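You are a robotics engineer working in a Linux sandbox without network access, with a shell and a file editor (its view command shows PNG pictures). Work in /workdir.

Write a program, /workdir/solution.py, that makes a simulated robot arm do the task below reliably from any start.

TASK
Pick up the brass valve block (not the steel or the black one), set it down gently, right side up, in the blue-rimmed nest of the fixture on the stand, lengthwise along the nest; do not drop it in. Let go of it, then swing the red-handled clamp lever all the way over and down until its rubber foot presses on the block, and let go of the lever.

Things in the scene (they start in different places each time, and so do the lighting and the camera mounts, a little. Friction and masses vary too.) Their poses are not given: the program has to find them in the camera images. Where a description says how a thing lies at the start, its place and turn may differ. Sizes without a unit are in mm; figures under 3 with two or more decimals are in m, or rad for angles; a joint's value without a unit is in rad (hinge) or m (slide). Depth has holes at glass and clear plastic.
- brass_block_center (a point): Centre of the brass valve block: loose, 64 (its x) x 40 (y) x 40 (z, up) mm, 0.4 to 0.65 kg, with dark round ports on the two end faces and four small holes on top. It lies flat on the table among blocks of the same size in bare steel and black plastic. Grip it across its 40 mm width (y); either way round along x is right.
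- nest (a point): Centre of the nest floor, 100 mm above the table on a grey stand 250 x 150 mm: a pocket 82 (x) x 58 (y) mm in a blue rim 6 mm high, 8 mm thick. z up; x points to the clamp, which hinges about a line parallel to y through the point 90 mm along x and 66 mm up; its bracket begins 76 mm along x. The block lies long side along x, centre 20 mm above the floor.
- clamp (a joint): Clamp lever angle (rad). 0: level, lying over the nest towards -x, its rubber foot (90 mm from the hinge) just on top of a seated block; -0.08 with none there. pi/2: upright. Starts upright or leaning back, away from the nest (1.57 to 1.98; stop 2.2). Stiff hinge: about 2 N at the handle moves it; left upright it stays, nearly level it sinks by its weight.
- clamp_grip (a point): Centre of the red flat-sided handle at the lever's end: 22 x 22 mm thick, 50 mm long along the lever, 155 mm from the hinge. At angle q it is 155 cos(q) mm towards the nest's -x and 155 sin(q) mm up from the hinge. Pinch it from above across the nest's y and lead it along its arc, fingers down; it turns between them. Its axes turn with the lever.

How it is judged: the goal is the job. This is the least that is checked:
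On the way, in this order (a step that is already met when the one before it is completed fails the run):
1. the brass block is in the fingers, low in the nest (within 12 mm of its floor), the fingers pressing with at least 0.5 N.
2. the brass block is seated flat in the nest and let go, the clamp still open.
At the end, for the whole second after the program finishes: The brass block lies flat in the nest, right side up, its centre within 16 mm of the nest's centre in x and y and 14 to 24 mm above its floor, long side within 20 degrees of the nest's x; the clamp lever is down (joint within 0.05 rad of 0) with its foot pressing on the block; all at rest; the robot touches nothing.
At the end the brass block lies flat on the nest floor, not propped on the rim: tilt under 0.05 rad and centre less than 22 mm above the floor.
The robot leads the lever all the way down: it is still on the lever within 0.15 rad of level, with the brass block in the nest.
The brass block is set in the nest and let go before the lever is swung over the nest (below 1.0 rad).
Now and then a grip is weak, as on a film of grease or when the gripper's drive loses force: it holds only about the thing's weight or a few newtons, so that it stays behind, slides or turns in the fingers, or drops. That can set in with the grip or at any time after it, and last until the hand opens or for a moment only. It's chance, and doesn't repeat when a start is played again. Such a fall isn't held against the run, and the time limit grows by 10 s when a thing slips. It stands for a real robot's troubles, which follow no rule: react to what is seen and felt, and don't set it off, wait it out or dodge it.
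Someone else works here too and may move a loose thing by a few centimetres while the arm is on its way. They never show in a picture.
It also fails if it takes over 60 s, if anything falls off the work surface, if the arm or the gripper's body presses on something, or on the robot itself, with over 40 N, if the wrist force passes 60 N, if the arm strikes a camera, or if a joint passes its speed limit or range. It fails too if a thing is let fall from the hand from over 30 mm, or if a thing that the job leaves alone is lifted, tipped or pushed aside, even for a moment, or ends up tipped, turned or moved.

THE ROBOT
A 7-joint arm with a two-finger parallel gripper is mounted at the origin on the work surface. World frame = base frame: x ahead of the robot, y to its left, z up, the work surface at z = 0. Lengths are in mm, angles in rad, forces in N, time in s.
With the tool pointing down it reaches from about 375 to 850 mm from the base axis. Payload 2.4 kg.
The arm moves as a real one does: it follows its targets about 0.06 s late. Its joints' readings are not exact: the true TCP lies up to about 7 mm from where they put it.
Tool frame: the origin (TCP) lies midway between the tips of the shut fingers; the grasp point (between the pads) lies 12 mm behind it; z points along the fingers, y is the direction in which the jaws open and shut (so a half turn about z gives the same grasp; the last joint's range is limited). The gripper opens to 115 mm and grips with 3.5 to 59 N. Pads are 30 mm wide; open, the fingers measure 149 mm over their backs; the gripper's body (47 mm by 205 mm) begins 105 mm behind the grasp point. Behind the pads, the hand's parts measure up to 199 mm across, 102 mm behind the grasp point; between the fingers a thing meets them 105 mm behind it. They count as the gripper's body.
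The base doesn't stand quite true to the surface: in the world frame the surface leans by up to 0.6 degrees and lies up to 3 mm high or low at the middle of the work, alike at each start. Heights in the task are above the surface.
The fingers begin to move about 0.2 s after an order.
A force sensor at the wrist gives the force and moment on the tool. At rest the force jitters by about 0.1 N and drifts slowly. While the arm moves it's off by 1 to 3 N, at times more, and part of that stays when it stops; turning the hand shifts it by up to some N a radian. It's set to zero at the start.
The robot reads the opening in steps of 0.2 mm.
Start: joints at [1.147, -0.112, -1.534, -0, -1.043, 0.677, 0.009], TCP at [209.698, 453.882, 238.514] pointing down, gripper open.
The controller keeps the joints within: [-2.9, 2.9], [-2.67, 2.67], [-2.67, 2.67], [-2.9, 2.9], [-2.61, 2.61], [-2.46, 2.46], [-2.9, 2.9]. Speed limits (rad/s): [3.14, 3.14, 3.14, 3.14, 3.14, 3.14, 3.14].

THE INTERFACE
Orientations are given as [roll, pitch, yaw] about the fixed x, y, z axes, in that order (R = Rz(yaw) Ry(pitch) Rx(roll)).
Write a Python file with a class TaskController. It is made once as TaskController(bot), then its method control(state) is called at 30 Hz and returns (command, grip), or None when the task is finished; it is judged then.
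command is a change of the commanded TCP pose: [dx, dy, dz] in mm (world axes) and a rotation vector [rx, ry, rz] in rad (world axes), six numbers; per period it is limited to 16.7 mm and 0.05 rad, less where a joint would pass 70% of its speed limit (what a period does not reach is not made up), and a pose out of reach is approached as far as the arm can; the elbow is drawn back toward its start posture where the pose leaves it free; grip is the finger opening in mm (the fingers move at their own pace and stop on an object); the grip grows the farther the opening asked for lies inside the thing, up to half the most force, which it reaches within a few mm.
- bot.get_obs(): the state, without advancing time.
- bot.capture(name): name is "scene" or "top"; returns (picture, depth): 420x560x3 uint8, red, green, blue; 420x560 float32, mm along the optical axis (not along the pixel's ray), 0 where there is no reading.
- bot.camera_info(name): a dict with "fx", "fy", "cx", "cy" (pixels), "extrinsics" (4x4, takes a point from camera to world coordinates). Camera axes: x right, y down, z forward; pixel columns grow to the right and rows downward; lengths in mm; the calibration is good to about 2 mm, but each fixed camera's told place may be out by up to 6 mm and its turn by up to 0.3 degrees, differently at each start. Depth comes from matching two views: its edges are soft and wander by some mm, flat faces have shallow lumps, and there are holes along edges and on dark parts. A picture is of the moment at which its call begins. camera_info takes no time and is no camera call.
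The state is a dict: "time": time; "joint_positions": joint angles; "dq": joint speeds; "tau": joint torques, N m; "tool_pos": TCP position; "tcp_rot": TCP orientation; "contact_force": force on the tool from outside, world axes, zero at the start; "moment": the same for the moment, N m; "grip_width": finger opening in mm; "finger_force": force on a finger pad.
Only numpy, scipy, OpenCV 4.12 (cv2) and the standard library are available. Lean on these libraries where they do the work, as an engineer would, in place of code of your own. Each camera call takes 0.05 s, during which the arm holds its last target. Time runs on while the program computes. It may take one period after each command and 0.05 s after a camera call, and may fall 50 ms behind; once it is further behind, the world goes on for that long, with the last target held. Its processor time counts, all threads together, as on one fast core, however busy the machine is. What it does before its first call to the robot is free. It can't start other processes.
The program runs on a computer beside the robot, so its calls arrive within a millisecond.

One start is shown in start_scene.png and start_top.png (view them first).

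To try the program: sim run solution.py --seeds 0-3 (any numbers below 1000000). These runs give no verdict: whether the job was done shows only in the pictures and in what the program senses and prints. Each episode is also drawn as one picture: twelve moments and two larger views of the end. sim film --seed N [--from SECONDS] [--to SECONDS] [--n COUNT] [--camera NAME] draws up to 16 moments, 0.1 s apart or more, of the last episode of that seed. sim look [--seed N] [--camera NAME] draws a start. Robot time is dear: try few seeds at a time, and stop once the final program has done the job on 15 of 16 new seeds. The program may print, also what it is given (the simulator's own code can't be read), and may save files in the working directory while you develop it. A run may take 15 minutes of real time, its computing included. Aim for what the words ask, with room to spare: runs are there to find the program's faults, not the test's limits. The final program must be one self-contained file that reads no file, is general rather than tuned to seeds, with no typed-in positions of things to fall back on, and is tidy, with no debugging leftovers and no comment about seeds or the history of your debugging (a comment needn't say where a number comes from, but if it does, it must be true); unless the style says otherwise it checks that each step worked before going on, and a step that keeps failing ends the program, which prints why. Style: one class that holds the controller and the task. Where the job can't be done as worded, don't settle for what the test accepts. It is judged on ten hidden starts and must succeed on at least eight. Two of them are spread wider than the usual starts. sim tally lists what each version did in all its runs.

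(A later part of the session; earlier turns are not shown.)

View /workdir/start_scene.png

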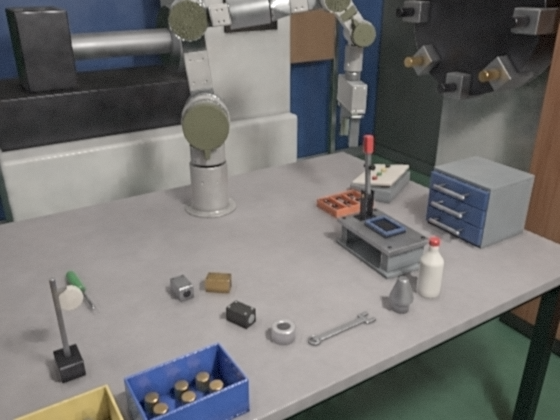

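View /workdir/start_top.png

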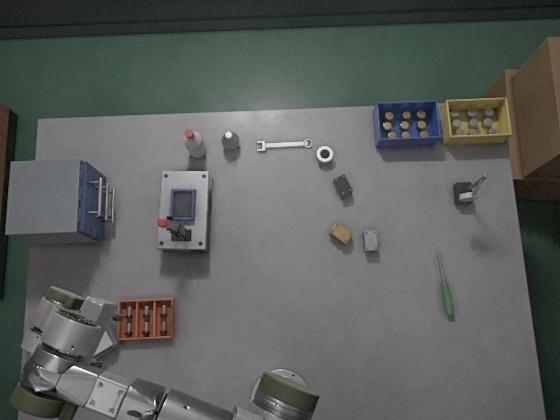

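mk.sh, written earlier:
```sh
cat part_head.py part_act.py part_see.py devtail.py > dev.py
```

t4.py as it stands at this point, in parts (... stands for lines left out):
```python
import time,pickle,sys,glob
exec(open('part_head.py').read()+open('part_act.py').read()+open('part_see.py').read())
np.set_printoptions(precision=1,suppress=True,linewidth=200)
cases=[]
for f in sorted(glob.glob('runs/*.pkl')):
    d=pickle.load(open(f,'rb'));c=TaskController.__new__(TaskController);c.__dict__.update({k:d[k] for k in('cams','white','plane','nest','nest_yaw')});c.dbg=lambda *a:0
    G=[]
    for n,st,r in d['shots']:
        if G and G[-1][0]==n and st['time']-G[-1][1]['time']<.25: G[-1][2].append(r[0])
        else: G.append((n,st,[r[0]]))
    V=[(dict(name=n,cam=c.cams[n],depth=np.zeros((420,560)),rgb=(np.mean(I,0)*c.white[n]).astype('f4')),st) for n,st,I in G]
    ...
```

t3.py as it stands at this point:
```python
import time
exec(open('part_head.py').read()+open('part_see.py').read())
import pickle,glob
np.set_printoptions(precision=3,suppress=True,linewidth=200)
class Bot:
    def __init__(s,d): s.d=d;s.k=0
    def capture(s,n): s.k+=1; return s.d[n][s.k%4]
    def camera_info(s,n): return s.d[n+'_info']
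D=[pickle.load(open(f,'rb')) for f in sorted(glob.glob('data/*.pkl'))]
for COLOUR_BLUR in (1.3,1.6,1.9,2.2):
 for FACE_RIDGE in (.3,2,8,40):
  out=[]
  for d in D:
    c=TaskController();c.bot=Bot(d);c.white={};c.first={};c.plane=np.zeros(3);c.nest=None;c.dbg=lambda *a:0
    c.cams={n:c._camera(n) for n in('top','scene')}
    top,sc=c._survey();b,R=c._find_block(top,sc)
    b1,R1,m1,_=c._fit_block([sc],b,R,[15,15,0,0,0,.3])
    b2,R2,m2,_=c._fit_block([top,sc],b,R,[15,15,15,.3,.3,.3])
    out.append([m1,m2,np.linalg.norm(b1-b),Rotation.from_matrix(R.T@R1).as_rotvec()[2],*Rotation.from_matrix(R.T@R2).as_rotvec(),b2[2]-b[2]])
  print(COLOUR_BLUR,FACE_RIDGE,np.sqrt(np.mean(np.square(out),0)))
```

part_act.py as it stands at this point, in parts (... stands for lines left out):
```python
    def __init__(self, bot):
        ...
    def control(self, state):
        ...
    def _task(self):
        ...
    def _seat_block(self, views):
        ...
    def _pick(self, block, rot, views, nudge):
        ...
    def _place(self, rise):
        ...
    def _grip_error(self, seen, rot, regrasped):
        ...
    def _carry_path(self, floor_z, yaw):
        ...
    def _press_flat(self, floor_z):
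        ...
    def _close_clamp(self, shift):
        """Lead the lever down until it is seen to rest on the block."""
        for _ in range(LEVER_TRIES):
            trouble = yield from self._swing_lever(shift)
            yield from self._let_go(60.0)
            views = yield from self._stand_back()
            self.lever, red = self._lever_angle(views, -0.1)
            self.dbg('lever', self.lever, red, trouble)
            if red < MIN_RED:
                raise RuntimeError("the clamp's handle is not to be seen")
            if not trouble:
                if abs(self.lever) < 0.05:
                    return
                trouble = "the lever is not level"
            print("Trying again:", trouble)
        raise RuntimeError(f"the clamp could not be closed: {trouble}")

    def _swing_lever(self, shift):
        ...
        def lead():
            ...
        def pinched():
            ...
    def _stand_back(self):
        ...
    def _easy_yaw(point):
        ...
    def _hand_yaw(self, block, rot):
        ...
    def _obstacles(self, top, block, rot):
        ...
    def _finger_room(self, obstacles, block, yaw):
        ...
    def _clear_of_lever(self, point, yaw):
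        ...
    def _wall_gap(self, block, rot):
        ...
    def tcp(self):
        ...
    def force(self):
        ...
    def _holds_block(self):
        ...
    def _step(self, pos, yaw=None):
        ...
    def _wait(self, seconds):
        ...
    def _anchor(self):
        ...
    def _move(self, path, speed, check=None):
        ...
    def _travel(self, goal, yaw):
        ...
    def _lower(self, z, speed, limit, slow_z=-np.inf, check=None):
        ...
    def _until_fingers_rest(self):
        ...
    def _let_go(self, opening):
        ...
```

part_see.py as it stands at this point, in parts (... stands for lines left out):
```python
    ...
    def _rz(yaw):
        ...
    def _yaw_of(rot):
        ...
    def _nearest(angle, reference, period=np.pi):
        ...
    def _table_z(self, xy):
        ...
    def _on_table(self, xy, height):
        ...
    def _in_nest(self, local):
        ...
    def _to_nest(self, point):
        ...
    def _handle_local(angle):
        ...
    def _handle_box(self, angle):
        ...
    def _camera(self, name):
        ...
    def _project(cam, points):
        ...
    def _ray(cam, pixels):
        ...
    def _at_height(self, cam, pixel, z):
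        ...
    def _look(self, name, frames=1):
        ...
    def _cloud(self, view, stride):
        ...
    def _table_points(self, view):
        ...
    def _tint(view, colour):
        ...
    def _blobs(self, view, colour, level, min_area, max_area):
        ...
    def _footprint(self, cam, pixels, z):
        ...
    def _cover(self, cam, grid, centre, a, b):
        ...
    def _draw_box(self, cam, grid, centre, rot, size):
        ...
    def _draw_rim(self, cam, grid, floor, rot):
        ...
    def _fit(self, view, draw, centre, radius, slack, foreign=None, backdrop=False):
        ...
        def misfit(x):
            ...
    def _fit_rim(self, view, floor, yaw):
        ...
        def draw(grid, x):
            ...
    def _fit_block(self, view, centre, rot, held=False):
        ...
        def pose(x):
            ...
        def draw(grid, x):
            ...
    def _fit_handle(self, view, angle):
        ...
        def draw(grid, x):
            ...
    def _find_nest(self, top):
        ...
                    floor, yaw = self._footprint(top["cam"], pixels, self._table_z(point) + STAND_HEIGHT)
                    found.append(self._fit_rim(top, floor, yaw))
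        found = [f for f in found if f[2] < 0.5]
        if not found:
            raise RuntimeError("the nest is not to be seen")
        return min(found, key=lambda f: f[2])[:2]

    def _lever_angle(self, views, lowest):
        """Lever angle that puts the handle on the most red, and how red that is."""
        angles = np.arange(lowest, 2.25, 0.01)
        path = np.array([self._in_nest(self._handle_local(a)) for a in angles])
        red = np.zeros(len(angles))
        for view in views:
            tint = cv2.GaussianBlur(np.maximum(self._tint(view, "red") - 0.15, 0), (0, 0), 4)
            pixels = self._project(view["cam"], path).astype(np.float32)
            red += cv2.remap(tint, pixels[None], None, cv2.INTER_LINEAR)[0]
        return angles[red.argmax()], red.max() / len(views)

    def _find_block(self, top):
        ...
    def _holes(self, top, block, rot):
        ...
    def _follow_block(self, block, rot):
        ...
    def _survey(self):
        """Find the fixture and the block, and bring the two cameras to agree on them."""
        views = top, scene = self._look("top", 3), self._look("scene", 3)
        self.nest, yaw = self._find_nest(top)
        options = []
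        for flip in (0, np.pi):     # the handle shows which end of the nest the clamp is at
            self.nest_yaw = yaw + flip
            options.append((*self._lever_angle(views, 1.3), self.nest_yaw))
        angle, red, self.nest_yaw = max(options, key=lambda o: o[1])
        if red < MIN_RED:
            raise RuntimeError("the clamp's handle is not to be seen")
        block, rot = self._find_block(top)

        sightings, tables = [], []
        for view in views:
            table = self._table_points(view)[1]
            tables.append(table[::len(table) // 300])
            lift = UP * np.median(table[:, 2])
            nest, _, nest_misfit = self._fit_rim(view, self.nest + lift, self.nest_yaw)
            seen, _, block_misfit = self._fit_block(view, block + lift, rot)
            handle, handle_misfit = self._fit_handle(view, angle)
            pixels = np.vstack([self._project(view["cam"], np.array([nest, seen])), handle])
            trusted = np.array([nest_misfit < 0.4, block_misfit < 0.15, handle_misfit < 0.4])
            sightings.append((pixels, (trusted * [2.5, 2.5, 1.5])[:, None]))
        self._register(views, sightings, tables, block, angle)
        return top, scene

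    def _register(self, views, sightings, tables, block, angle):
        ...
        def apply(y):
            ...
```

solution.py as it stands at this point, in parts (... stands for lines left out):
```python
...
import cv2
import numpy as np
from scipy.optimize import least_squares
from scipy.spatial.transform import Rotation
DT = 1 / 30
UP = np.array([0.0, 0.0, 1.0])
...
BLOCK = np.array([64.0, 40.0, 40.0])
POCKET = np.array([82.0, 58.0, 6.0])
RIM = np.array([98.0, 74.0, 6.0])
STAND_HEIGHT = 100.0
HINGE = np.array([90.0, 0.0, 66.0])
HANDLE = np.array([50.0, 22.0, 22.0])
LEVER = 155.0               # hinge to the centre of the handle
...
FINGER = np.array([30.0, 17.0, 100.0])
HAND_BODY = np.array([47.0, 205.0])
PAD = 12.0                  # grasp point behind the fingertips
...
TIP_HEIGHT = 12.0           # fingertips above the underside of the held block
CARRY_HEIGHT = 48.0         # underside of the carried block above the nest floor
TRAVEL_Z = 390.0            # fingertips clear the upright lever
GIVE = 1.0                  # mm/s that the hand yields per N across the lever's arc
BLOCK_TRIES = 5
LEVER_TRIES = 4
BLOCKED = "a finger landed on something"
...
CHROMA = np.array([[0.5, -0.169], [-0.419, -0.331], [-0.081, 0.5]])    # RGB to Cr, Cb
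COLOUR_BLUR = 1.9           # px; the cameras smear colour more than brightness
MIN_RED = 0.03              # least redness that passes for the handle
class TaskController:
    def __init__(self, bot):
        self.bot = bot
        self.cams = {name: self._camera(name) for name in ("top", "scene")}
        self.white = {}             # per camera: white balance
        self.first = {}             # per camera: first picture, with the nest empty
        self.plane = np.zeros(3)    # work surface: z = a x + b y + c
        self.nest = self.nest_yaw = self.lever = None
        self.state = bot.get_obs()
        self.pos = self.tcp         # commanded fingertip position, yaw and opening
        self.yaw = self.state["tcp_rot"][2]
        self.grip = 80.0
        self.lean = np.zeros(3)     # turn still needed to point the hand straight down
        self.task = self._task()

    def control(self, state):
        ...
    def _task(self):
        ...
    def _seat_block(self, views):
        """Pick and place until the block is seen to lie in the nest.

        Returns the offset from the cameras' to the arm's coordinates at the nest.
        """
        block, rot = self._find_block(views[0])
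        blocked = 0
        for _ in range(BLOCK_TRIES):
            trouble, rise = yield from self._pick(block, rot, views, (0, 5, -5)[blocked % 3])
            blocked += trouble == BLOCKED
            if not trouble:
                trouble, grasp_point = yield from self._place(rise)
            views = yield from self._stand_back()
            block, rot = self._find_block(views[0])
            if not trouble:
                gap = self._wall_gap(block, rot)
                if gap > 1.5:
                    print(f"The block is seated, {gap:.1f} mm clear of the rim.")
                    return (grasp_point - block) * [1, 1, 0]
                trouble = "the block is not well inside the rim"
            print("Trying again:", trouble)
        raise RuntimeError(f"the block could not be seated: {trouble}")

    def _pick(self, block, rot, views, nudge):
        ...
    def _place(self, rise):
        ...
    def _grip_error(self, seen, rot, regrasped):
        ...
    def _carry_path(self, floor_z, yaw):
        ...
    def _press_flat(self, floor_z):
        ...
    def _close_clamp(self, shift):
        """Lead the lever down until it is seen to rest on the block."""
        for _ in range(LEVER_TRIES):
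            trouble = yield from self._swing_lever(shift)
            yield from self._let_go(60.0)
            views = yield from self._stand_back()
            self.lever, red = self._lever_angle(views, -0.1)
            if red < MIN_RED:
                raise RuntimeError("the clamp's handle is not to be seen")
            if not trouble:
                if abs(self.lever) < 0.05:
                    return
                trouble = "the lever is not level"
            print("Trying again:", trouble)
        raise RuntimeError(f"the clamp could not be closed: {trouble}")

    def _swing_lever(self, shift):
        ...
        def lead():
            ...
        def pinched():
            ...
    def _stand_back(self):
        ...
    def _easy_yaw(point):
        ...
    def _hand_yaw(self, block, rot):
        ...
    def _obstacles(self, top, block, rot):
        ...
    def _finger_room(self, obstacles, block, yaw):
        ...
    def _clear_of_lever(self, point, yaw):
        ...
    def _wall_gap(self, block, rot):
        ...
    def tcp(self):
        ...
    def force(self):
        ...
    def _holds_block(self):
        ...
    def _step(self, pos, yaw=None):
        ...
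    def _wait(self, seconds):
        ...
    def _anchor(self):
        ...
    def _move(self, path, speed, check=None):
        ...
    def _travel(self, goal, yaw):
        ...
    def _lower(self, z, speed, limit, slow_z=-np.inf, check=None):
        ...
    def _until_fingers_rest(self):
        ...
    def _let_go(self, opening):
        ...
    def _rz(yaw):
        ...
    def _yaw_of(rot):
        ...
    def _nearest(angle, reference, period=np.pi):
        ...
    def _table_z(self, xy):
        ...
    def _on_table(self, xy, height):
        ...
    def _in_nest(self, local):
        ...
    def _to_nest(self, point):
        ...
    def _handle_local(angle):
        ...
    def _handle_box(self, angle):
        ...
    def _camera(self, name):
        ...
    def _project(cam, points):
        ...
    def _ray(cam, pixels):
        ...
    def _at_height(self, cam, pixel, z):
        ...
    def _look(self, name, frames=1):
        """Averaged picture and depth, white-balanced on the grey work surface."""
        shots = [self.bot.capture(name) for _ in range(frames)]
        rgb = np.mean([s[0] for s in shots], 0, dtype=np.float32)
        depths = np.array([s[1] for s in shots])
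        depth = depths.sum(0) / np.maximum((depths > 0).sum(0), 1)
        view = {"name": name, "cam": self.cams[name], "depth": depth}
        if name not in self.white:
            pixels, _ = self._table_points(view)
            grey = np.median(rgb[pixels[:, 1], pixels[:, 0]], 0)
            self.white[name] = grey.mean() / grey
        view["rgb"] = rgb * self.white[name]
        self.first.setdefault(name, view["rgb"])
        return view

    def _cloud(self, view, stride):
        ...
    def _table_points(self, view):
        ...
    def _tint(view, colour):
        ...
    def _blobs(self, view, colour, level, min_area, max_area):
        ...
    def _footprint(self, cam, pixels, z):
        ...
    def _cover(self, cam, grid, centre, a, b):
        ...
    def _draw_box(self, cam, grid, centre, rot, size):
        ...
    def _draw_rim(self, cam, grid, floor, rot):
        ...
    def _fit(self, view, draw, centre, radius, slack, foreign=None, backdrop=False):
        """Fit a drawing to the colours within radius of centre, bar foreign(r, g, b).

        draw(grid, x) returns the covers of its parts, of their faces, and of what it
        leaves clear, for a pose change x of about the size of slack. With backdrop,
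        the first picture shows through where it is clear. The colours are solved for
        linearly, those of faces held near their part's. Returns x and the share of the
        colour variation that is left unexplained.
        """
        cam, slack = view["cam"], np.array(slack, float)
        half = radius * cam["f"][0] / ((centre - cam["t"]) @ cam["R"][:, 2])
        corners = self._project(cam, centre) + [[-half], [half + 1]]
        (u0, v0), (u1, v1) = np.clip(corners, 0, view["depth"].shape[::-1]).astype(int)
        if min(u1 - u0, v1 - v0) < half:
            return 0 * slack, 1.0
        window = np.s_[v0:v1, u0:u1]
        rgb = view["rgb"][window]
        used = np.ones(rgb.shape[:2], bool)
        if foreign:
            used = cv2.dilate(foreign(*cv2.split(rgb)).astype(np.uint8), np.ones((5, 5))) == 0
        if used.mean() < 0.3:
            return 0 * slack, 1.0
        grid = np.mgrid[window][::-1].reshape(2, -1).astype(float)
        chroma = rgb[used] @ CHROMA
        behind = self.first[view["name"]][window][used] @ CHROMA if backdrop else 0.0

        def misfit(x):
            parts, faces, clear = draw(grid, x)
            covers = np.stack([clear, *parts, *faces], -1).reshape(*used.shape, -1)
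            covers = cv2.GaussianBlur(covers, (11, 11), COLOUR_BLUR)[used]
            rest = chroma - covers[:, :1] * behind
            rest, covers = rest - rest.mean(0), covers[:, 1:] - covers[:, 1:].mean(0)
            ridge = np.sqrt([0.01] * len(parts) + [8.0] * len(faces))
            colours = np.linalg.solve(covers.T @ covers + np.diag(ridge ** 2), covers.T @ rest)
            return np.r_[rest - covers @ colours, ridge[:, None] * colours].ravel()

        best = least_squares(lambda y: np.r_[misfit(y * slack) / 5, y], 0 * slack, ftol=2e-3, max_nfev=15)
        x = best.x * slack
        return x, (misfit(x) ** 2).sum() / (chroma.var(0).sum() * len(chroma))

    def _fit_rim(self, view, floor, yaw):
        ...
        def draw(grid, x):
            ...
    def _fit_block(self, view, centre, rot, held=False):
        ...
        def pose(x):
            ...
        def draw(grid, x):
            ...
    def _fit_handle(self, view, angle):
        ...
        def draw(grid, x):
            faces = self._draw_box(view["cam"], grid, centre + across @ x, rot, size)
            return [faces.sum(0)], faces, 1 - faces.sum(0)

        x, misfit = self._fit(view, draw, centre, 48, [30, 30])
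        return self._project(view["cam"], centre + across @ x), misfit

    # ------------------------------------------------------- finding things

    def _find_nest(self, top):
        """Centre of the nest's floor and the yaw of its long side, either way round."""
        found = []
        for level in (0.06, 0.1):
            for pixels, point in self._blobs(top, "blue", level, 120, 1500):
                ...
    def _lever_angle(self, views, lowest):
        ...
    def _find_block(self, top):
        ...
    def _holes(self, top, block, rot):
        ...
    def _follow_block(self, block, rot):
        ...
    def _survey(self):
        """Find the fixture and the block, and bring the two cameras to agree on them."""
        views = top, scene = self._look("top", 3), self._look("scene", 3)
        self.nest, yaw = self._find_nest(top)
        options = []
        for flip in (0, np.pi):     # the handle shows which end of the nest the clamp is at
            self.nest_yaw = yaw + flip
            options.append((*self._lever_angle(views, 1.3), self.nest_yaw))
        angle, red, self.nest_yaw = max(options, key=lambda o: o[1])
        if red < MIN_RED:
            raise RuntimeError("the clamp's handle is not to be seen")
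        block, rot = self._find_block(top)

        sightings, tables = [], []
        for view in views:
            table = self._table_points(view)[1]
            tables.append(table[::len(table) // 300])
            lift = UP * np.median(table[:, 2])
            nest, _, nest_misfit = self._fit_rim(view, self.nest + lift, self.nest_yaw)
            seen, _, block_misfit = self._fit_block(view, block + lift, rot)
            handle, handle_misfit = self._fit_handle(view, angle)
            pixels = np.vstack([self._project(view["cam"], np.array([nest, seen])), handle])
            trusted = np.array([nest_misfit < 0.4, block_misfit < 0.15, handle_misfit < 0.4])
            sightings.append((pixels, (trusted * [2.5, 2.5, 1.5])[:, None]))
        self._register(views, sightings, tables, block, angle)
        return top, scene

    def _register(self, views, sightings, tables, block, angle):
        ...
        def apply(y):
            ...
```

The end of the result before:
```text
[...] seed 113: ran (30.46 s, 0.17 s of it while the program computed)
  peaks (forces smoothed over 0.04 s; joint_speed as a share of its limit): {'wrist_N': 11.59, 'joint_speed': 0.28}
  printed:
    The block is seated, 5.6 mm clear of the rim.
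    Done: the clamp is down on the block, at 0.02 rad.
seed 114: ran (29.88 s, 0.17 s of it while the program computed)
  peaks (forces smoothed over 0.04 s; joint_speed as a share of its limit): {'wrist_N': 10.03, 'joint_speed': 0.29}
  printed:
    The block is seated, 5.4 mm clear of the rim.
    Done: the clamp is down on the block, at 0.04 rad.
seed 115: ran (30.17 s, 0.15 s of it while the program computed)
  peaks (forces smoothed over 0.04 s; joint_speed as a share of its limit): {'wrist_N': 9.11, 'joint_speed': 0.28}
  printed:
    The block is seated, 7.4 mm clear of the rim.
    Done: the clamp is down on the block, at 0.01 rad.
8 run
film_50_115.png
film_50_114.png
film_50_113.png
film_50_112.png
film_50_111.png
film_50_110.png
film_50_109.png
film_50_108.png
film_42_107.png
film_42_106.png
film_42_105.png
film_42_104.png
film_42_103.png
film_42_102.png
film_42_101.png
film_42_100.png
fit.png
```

```bash
cd /workdir; python3 - <<'E'
import cv2,glob,numpy as np
T=[]
for s in range(100,116):
    im=cv2.imread(glob.glob(f'pics/film_*_{s}.png')[0]);row=[]
    for x0 in(0,600):
        v=im[675:,x0:x0+600].astype(int);b,g,r=v[...,0],v[...,1],v[...,2]
        m=((r-g-2*np.maximum(g-b,0))>45).astype('u1')
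        y=((g-b>25)&(r>g+5)&(r-g<g-b+5)).astype('f4');y=cv2.GaussianBlur(y,(0,0),6)*cv2.GaussianBlur(m.astype('f4'),(0,0),14)*cv2.GaussianBlur((b-r>14).astype('f4'),(0,0),10)
        cy,cx=np.unravel_index(y.argmax(),y.shape)
        row.append(cv2.resize(cv2.getRectSubPix(v.astype('u1'),(90,90),(float(cx),float(cy))),(225,225),interpolation=cv2.INTER_CUBIC))
    t=np.hstack(row);cv2.putText(t,str(s),(4,18),0,.6,(0,255,255),2);T.append(t)
cv2.imwrite('pics/ends.png',np.vstack([np.hstack(T[i:i+4]) for i in range(0,16,4)]))
E
sim tally
```

View /workdir/pics/ends.png

View /workdir/pics/film_50_114.png

View /workdir/pics/film_50_108.png

```text
version 1, grab.py: 8 runs, on seeds 0-7; peak wrist force 1 N, highest fall 0 mm, largest shift of a thing to be left alone 0 mm
version 2, dev.py: 2 runs, on seeds 0-1; peak wrist force 21 N, highest fall 0 mm, largest shift of a thing to be left alone 0 mm
version 3, dev.py: 4 runs, on seeds 0-3; peak wrist force 13 N, highest fall 0 mm, largest shift of a thing to be left alone 0 mm
version 4, dev.py: 8 runs, on seeds 4-11; peak wrist force 13 N, highest fall 0 mm, largest shift of a thing to be left alone 0 mm
version 5, dev.py: 1 runs, on seeds 7; peak wrist force 9 N, highest fall 0 mm, largest shift of a thing to be left alone 0 mm
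version 6, dev.py: 1 runs, on seeds 7; peak wrist force 12 N, highest fall 0 mm, largest shift of a thing to be left alone 0 mm
version 7, inj.py: 4 runs, on seeds 0-1,3-4; peak wrist force 18 N, highest fall 30 mm, largest shift of a thing to be left alone 0 mm
version 8, inj.py: 6 runs, on seeds 0,4-6,9,11; peak wrist force 10 N, highest fall 119 mm, largest shift of a thing to be left alone 3 mm
version 9, solution.py as it stands: 16 runs, on seeds 100-115; peak wrist force 14 N, highest fall 0 mm, largest shift of a thing to be left alone 0 mm
```

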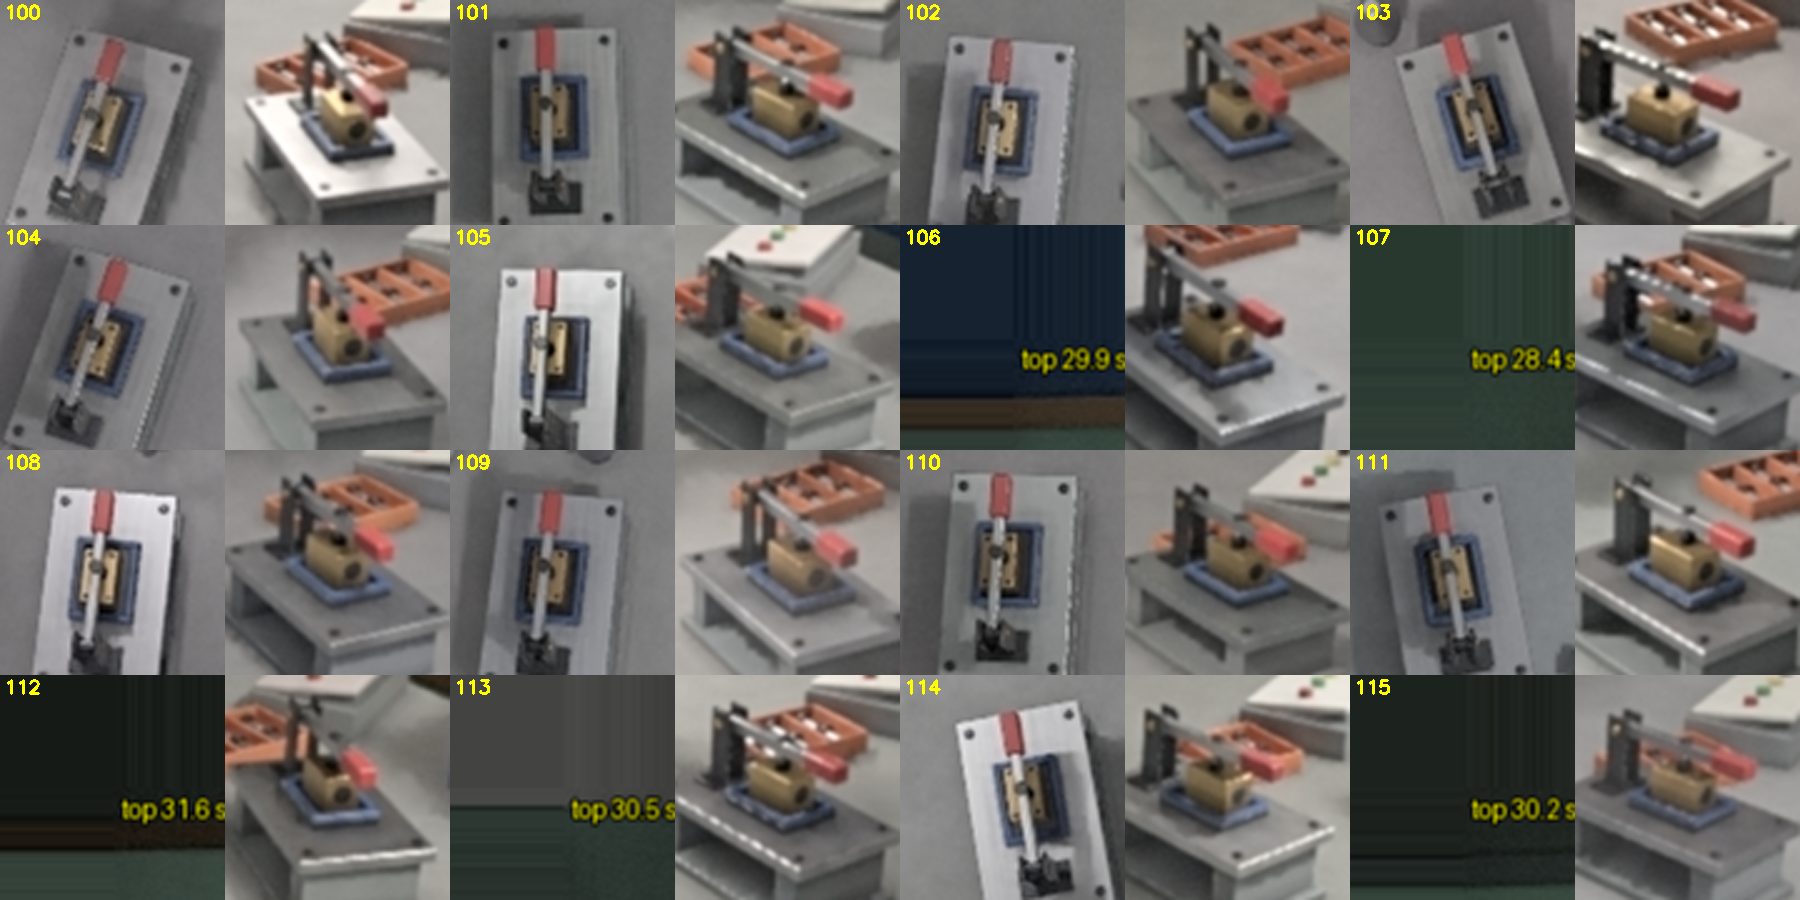

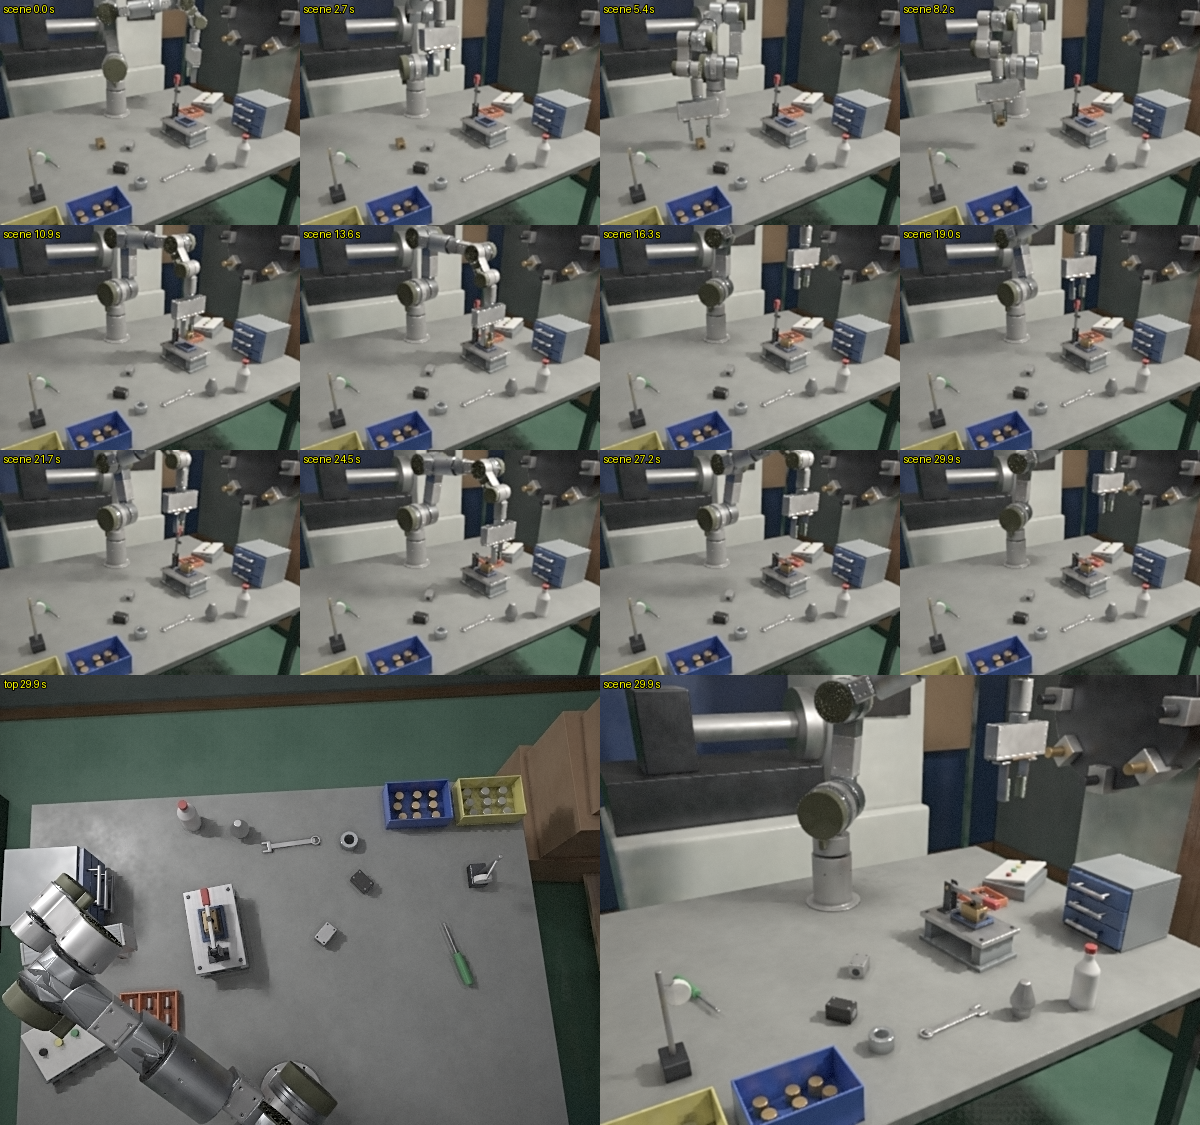

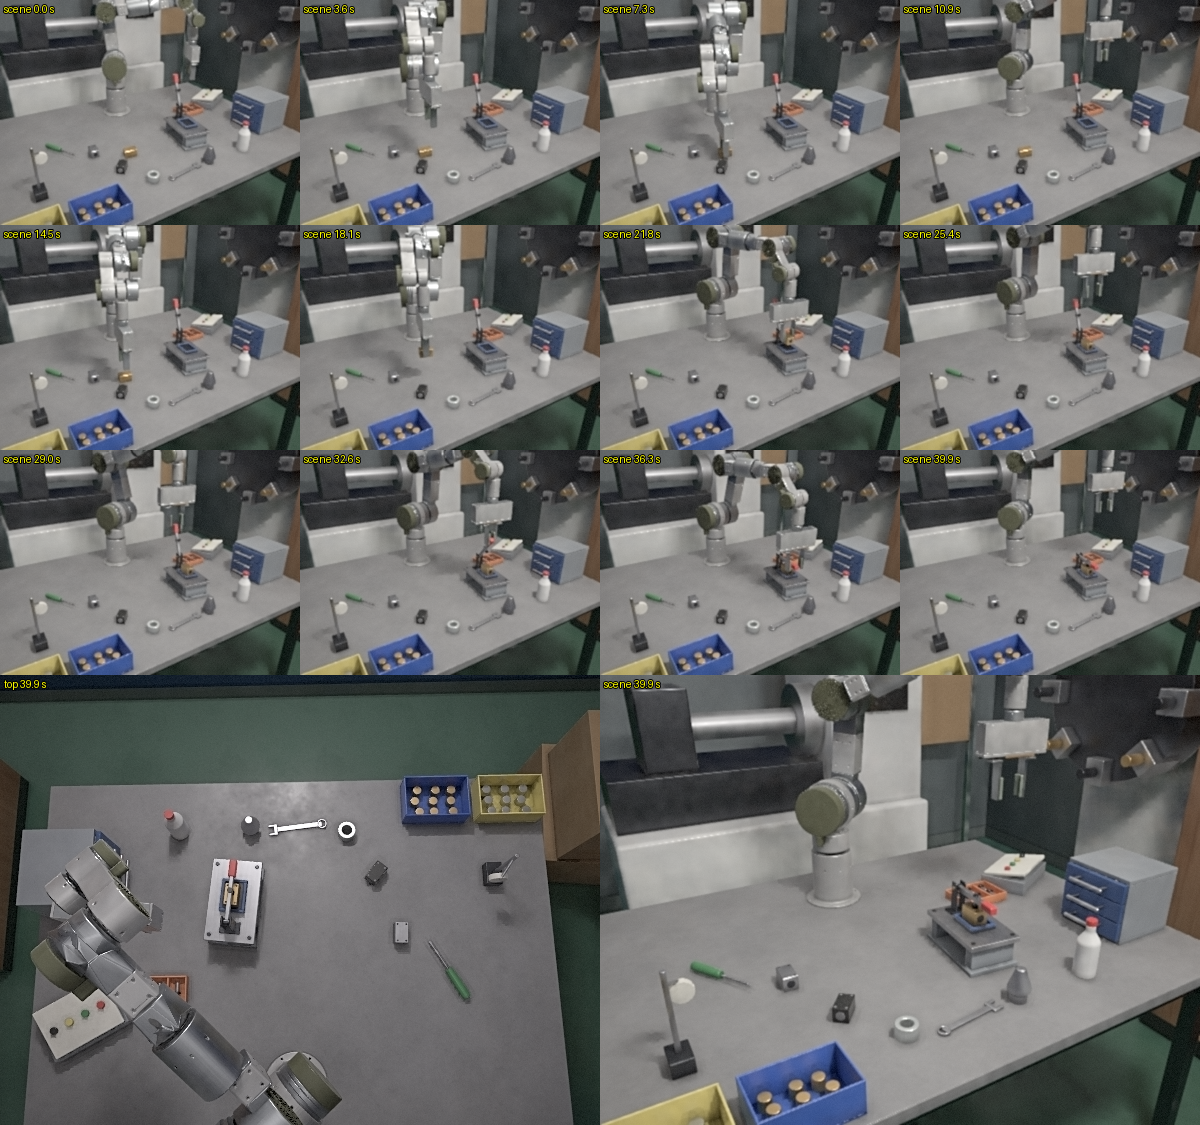

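```bash
cd /workdir; python3 - <<'E'
def rep(a,b):
    global s
    assert a in s,a
    s=s.replace(a,b)
s=open('part_act.py').read()
rep("self.first = {}             # per camera: first picture, with the nest empty","self.backdrop = {}          # per camera: picture from before the step in hand")
rep('''                    return (grasp_point''','''                    self.backdrop["scene"] = views[1]["rgb"]
                    return (grasp_point''')
rep('''                raise RuntimeError("the clamp's handle is not to be seen")
''','''                raise RuntimeError("the clamp's handle is not to be seen")
            if self.lever < 0.3:
                self.lever = self._fit_lever(views[1], self.lever)
''')
open('part_act.py','w').write(s)
s=open('part_see.py').read()
s=s.replace("self.first","self.backdrop")
rep("the first picture shows through","an earlier picture shows through")
rep('''    # ------------------------------------------------------- finding''','''    def _fit_lever(self, scene, angle):
        """Finer angle of the lowered lever, unswayed by reddish things behind the handle."""
        def draw(grid, x):
            centre, rot, size = self._handle_box(angle + x[0])
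            faces = self._draw_box(scene["cam"], grid, centre + x[1] * rot[:, 0], rot, size)
            return [faces.sum(0)], faces, 1 - faces.sum(0)

        x, misfit = self._fit(scene, draw, self._handle_box(angle)[0], 48, [0.1, 3], backdrop=True)
        return angle + x[0] if misfit < 0.4 else angle

    # ------------------------------------------------------- finding''')
open('part_see.py','w').write(s)
E
sh mk.sh; sim run dev.py --seeds 114 | tail -5
cat > t6.py <<'E'
import pickle,glob
exec(open('solution.py').read())
for f in sorted(glob.glob('runs/*.pkl')):
    d=pickle.load(open(f,'rb'));c=TaskController.__new__(TaskController);c.__dict__.update({k:d[k] for k in('cams','white','plane','nest','nest_yaw')})
    S=d['shots']
    if S[-1][1]['time']<25: continue
    V=lambda i:dict(name=S[i][0],cam=c.cams[S[i][0]],depth=np.zeros((420,560)),rgb=(S[i][2][0]*c.white[S[i][0]]).astype('f4'))
    c.backdrop={'scene':V(-6)['rgb']};q,_=c._lever_angle([V(-3),V(-1)],-.1)
    print(f,round(q,3),[round(float(c._fit_lever(V(-1),q+e)),3) for e in(0,.04,-.04)])
E
python3 t6.py
```

```text
    28.3 lever 0.03 0.194 None
    Done: the clamp is down on the block, at 0.04 rad.
    runs/495_202.pkl
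seed 114 drawn, picture: /workdir/pics/film_51_114.png
1 run
runs/495_202.pkl 0.04 [0.071, 0.071, 0.031]
runs/516_251.pkl 0.02 [0.003, -0.008, -0.014]
runs/517_208.pkl -0.01 [0.01, 0.01, 0.006]
runs/518_196.pkl -0.0 [-0.011, 0.01, -0.031]
runs/532_87.pkl 0.02 [0.021, 0.034, 0.021]
runs/599_127.pkl -0.0 [-0.009, -0.01, -0.011]
runs/617_122.pkl -0.0 [0.014, 0.017, 0.015]
```

```bash
cd /workdir; cat >> t6.py <<'E'
    v=V(-1);p=c._project(v['cam'],c._in_nest([-20,0,50]))
    cr=lambda a:cv2.resize(cv2.getRectSubPix(a,(64,50),tuple(p)),None,fx=7,fy=7,interpolation=cv2.INTER_CUBIC).clip(0,255).astype('u1')
    im=cr(v['rgb'][...,::-1].copy());t=cv2.applyColorMap(cr(c._tint(v,'red').astype('f4')*450),cv2.COLORMAP_TURBO)
    cen,R,sz=c._handle_box(0);C=np.array([[x,y,z] for x in(-.5,.5) for y in(-.5,.5) for z in(-.5,.5)])
    for P in(cen+(C*sz)@R.T,c._in_nest([0,0,3])+(C*RIM)@R.T):
      for q in (c._project(v['cam'],P)-p)*7+[223.5,174.5]:
        for I in(im,t):cv2.circle(I,tuple(int(x) for x in q),2,(0,255,0),-1)
    globals().setdefault('O',[]).append(np.vstack([im,t]))
O+=[O[0]*0]*(8-len(O));cv2.imwrite('pics/fit.png',np.vstack([np.hstack(O[:4]),np.hstack(O[4:8])]))
E
python3 t6.py >/dev/null
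```

View /workdir/pics/fit.png

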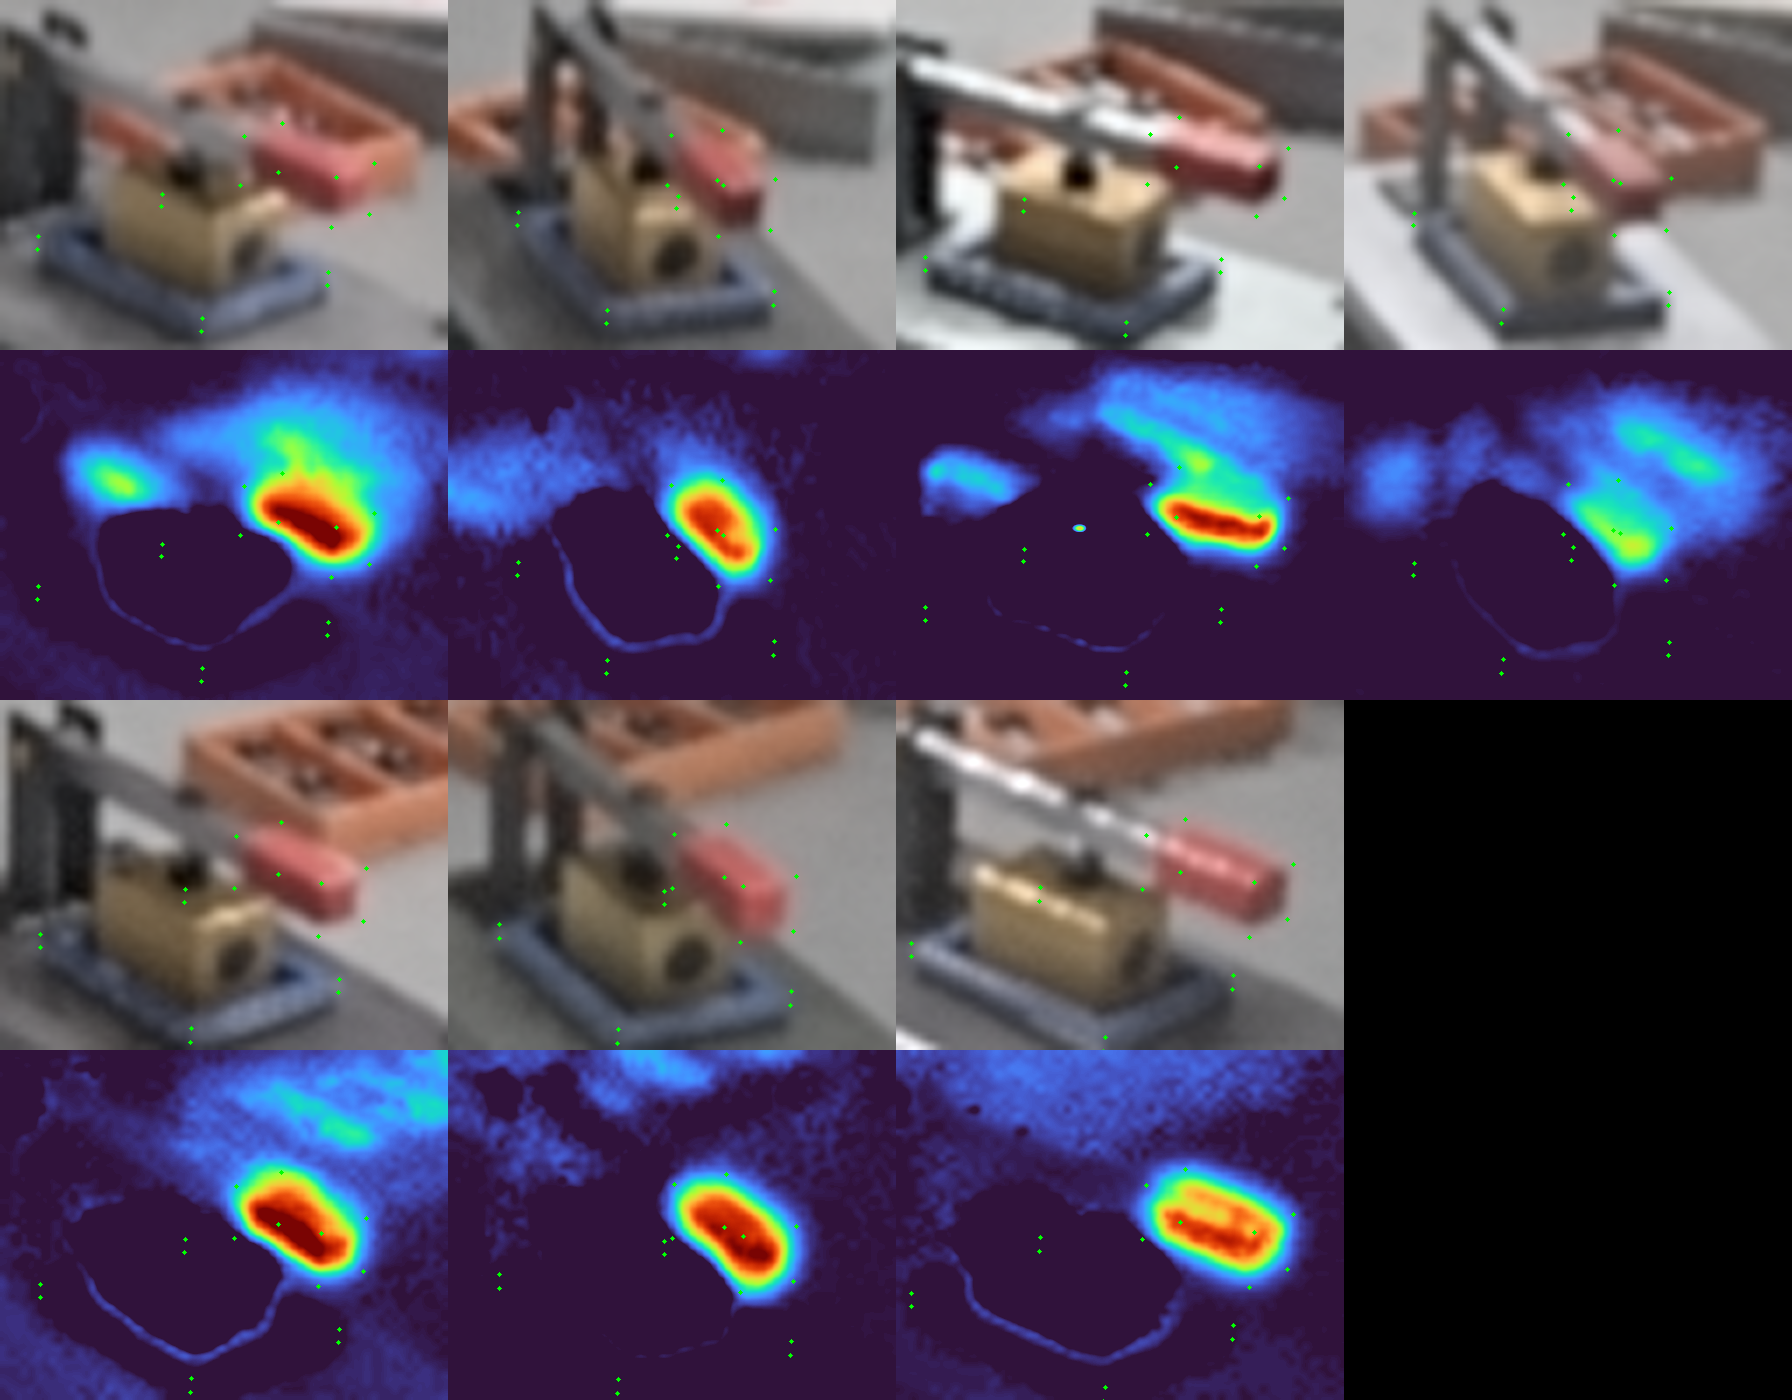

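```bash
cd /workdir; python3 - <<'E'
def rep(a,b):
    global s
    assert a in s,a
    s=s.replace(a,b)
s=open('part_act.py').read()
rep("self.backdrop = {}          # per camera: picture from before the step in hand","self.first = {}             # per camera: first picture, with the nest empty")
rep('''                    self.backdrop["scene"] = views[1]["rgb"]\n''','')
rep('''            if self.lever < 0.3:
                self.lever = self._fit_lever(views[1], self.lever)
''','')
rep("self._lever_angle(views, -0.1)","self._lever_angle(views, -0.1, 2.0)")
open('part_act.py','w').write(s)
s=open('part_see.py').read()
s=s.replace("self.backdrop","self.first")
rep("an earlier picture shows through","the first picture shows through")
s=s[:s.index("    def _fit_lever")]+s[s.index("    # ------------------------------------------------------- finding"):]
rep("views, lowest):","views, lowest, blur):");rep("(0, 0), 4)","(0, 0), blur)");rep("views, 1.3)","views, 1.3, 4.0)")
rep('''and how red that is."""''','''and how red that is.

        A wide blur (px) forgives a camera that is out; a narrow one keeps reddish
        things behind the handle from swaying the angle.
        """''')
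open('part_see.py','w').write(s)
s=open('t6.py').read();s=s[:s.index("    c.backdrop")]+"    print(f,[np.round(c._lever_angle([V(-3),V(-1)],-.1,b),2).tolist() for b in(4,3,2.5,2,1.5)])\n"
open('t6.py','w').write(s)
E
sh mk.sh; python3 t6.py
```

```text
runs/495_202.pkl [[0.04, 0.19], [0.02, 0.25], [0.02, 0.28], [0.02, 0.31], [0.02, 0.34]]
runs/516_251.pkl [[0.02, 0.15], [0.02, 0.2], [0.02, 0.23], [0.02, 0.26], [0.02, 0.28]]
runs/517_208.pkl [[-0.01, 0.17], [-0.01, 0.23], [-0.01, 0.26], [-0.01, 0.29], [-0.02, 0.33]]
runs/518_196.pkl [[-0.0, 0.1], [-0.0, 0.14], [-0.01, 0.16], [-0.01, 0.18], [-0.01, 0.2]]
runs/532_87.pkl [[0.02, 0.2], [0.02, 0.26], [0.01, 0.29], [-0.0, 0.32], [-0.0, 0.35]]
runs/599_127.pkl [[-0.0, 0.18], [-0.0, 0.24], [-0.0, 0.27], [-0.0, 0.3], [-0.01, 0.32]]
runs/617_122.pkl [[-0.0, 0.19], [-0.0, 0.25], [-0.0, 0.28], [-0.01, 0.31], [-0.02, 0.34]]
```

```bash
cd /workdir; grep -c dbg solution.py; sim run solution.py --seeds 200-215 | grep -v drawn; sim tally | tail -1
python3 - <<'E'
import cv2,glob,numpy as np
T=[]
for s in range(200,216):
    im=cv2.imread(glob.glob(f'pics/film_*_{s}.png')[0]);row=[]
    for x0 in(0,600):
        v=im[675:,x0:x0+600].astype(int);b,g,r=v[...,0],v[...,1],v[...,2]
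        m=((r-g-2*np.maximum(g-b,0))>30).astype('u1')
        y=((g-b>18)&(r>g+3)&(r-g<g-b+5)).astype('f4');y=cv2.GaussianBlur(y,(0,0),6)*cv2.GaussianBlur(m.astype('f4'),(0,0),14)*cv2.GaussianBlur((b-r>12).astype('f4'),(0,0),10)
        y[:60]=0;cy,cx=np.unravel_index(y.argmax(),y.shape)
        row.append(cv2.resize(cv2.getRectSubPix(v.astype('u1'),(90,90),(float(cx),float(cy))),(225,225),interpolation=cv2.INTER_CUBIC))
    t=np.hstack(row);cv2.putText(t,str(s),(4,18),0,.6,(0,255,255),2);T.append(t)
cv2.imwrite('pics/ends.png',np.vstack([np.hstack(T[i:i+4]) for i in range(0,16,4)]))
E
```

View /workdir/pics/ends.png

```text
0
seed 200: ran (29.92 s, 0.17 s of it while the program computed)
  peaks (forces smoothed over 0.04 s; joint_speed as a share of its limit): {'wrist_N': 11.71, 'joint_speed': 0.28}
  printed:
    The block is seated, 4.5 mm clear of the rim.
    Done: the clamp is down on the block, at 0.01 rad.
seed 201: ran (29.83 s, 0.15 s of it while the program computed)
  peaks (forces smoothed over 0.04 s; joint_speed as a share of its limit): {'wrist_N': 12.35, 'joint_speed': 0.4}
  printed:
    The block is seated, 7.1 mm clear of the rim.
    Done: the clamp is down on the block, at -0.00 rad.
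seed 202: ran (29.39 s, 0.17 s of it while the program computed)
  peaks (forces smoothed over 0.04 s; joint_speed as a share of its limit): {'wrist_N': 10.2, 'joint_speed': 0.45}
  printed:
    The block is seated, 3.6 mm clear of the rim.
    Done: the clamp is down on the block, at -0.01 rad.
seed 203: ran (31.01 s, 0.23 s of it while the program computed)
  peaks (forces smoothed over 0.04 s; joint_speed as a share of its limit): {'wrist_N': 12.38, 'joint_speed': 0.42}; upsets: ['brass_block was moved 23 mm at 4.0 s']
  printed:
    The block is seated, 6.6 mm clear of the rim.
    Done: the clamp is down on the block, at -0.00 rad.
seed 204: ran (29.62 s, 0.13 s of it while the program computed)
  peaks (forces smoothed over 0.04 s; joint_speed as a share of its limit): {'wrist_N': 11.17, 'joint_speed': 0.29}
  printed:
    The block is seated, 4.9 mm clear of the rim.
    Done: the clamp is down on the block, at -0.00 rad.
seed 205: ran (29.47 s, 0.23 s of it while the program computed)
  peaks (forces smoothed over 0.04 s; joint_speed as a share of its limit): {'wrist_N': 9.99, 'joint_speed': 0.36}; upsets: ['brass_block was moved 21 mm at 3.4 s']
  printed:
    The block is seated, 6.1 mm clear of the rim.
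    Done: the clamp is down on the block, at -0.00 rad.
seed 206: ran (29.9 s, 0.18 s of it while the program computed)
  peaks (forces smoothed over 0.04 s; joint_speed as a share of its limit): {'wrist_N': 9.41, 'joint_speed': 0.31}; upsets: ['brass_block was moved 22 mm at 3.8 s']
  printed:
    The block is seated, 4.8 mm clear of the rim.
    Done: the clamp is down on the block, at 0.02 rad.
seed 207: ran (29.12 s, 0.17 s of it while the program computed)
  peaks (forces smoothed over 0.04 s; joint_speed as a share of its limit): {'wrist_N': 12.09, 'joint_speed': 0.32}; upsets: ['brass_block was moved 16 mm at 3.3 s']
  printed:
    The block is seated, 3.4 mm clear of the rim.
    Done: the clamp is down on the block, at 0.01 rad.
seed 208: ran (31.14 s, 0.16 s of it while the program computed)
  peaks (forces smoothed over 0.04 s; joint_speed as a share of its limit): {'wrist_N': 9.14, 'joint_speed': 0.37}
  printed:
    The block is seated, 7.3 mm clear of the rim.
    Done: the clamp is down on the block, at -0.02 rad.
seed 209: ran (29.39 s, 0.14 s of it while the program computed)
  peaks (forces smoothed over 0.04 s; joint_speed as a share of its limit): {'wrist_N': 12.14, 'joint_speed': 0.4}
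  printed:
    The block is seated, 7.1 mm clear of the rim.
    Done: the clamp is down on the block, at 0.04 rad.
seed 210: ran (30.33 s, 0.25 s of it while the program computed)
  peaks (forces smoothed over 0.04 s; joint_speed as a share of its limit): {'wrist_N': 12.12, 'joint_speed': 0.49}; upsets: ['brass_block was moved 23 mm at 3.6 s']
  printed:
    The block is seated, 5.2 mm clear of the rim.
    Done: the clamp is down on the block, at -0.00 rad.
seed 211: ran (28.29 s, 0.17 s of it while the program computed)
  peaks (forces smoothed over 0.04 s; joint_speed as a share of its limit): {'wrist_N': 11.62, 'joint_speed': 0.28}; upsets: ['brass_block was moved 22 mm at 3.0 s']
  printed:
    The block is seated, 6.1 mm clear of the rim.
    Done: the clamp is down on the block, at 0.01 rad.
seed 212: ran (30.83 s, 0.15 s of it while the program computed)
  peaks (forces smoothed over 0.04 s; joint_speed as a share of its limit): {'wrist_N': 11.36, 'joint_speed': 0.28}
  printed:
    The block is seated, 2.9 mm clear of the rim.
    Done: the clamp is down on the block, at 0.01 rad.
seed 213: ran (30.08 s, 0.13 s of it while the program computed)
  peaks (forces smoothed over 0.04 s; joint_speed as a share of its limit): {'wrist_N': 11.58, 'joint_speed': 0.5}
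  printed:
    The block is seated, 3.6 mm clear of the rim.
    Done: the clamp is down on the block, at -0.01 rad.
seed 214: ran (29.92 s, 0.17 s of it while the program computed)
  peaks (forces smoothed over 0.04 s; joint_speed as a share of its limit): {'wrist_N': 9.54, 'joint_speed': 0.28}; upsets: ['brass_block was moved 24 mm at 3.5 s']
  printed:
    The block is seated, 4.8 mm clear of the rim.
    Done: the clamp is down on the block, at -0.00 rad.
seed 215: ran (30.44 s, 0.23 s of it while the program computed)
  peaks (forces smoothed over 0.04 s; joint_speed as a share of its limit): {'wrist_N': 10.39, 'joint_speed': 0.3}; upsets: ['brass_block was moved 25 mm at 3.7 s']
  printed:
    The block is seated, 6.5 mm clear of the rim.
    Done: the clamp is down on the block, at 0.01 rad.
16 run
version 11, solution.py as it stands: 16 runs, on seeds 200-215; peak wrist force 12 N, highest fall 0 mm, largest shift of a thing to be left alone 0 mm
```

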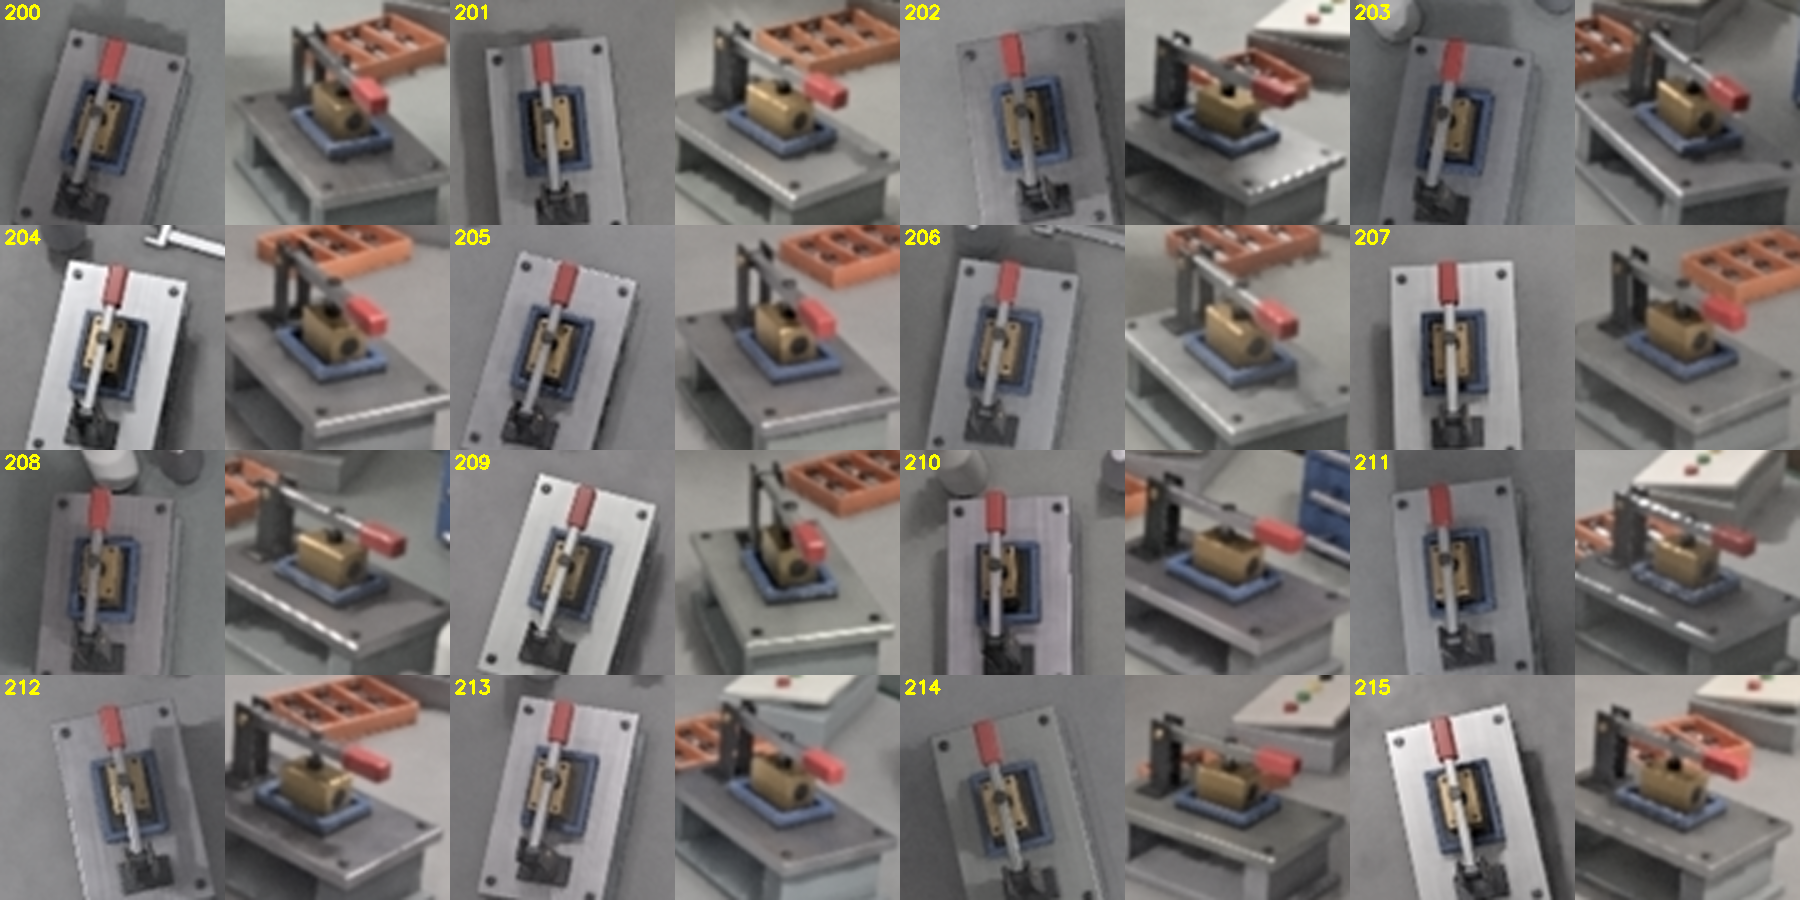

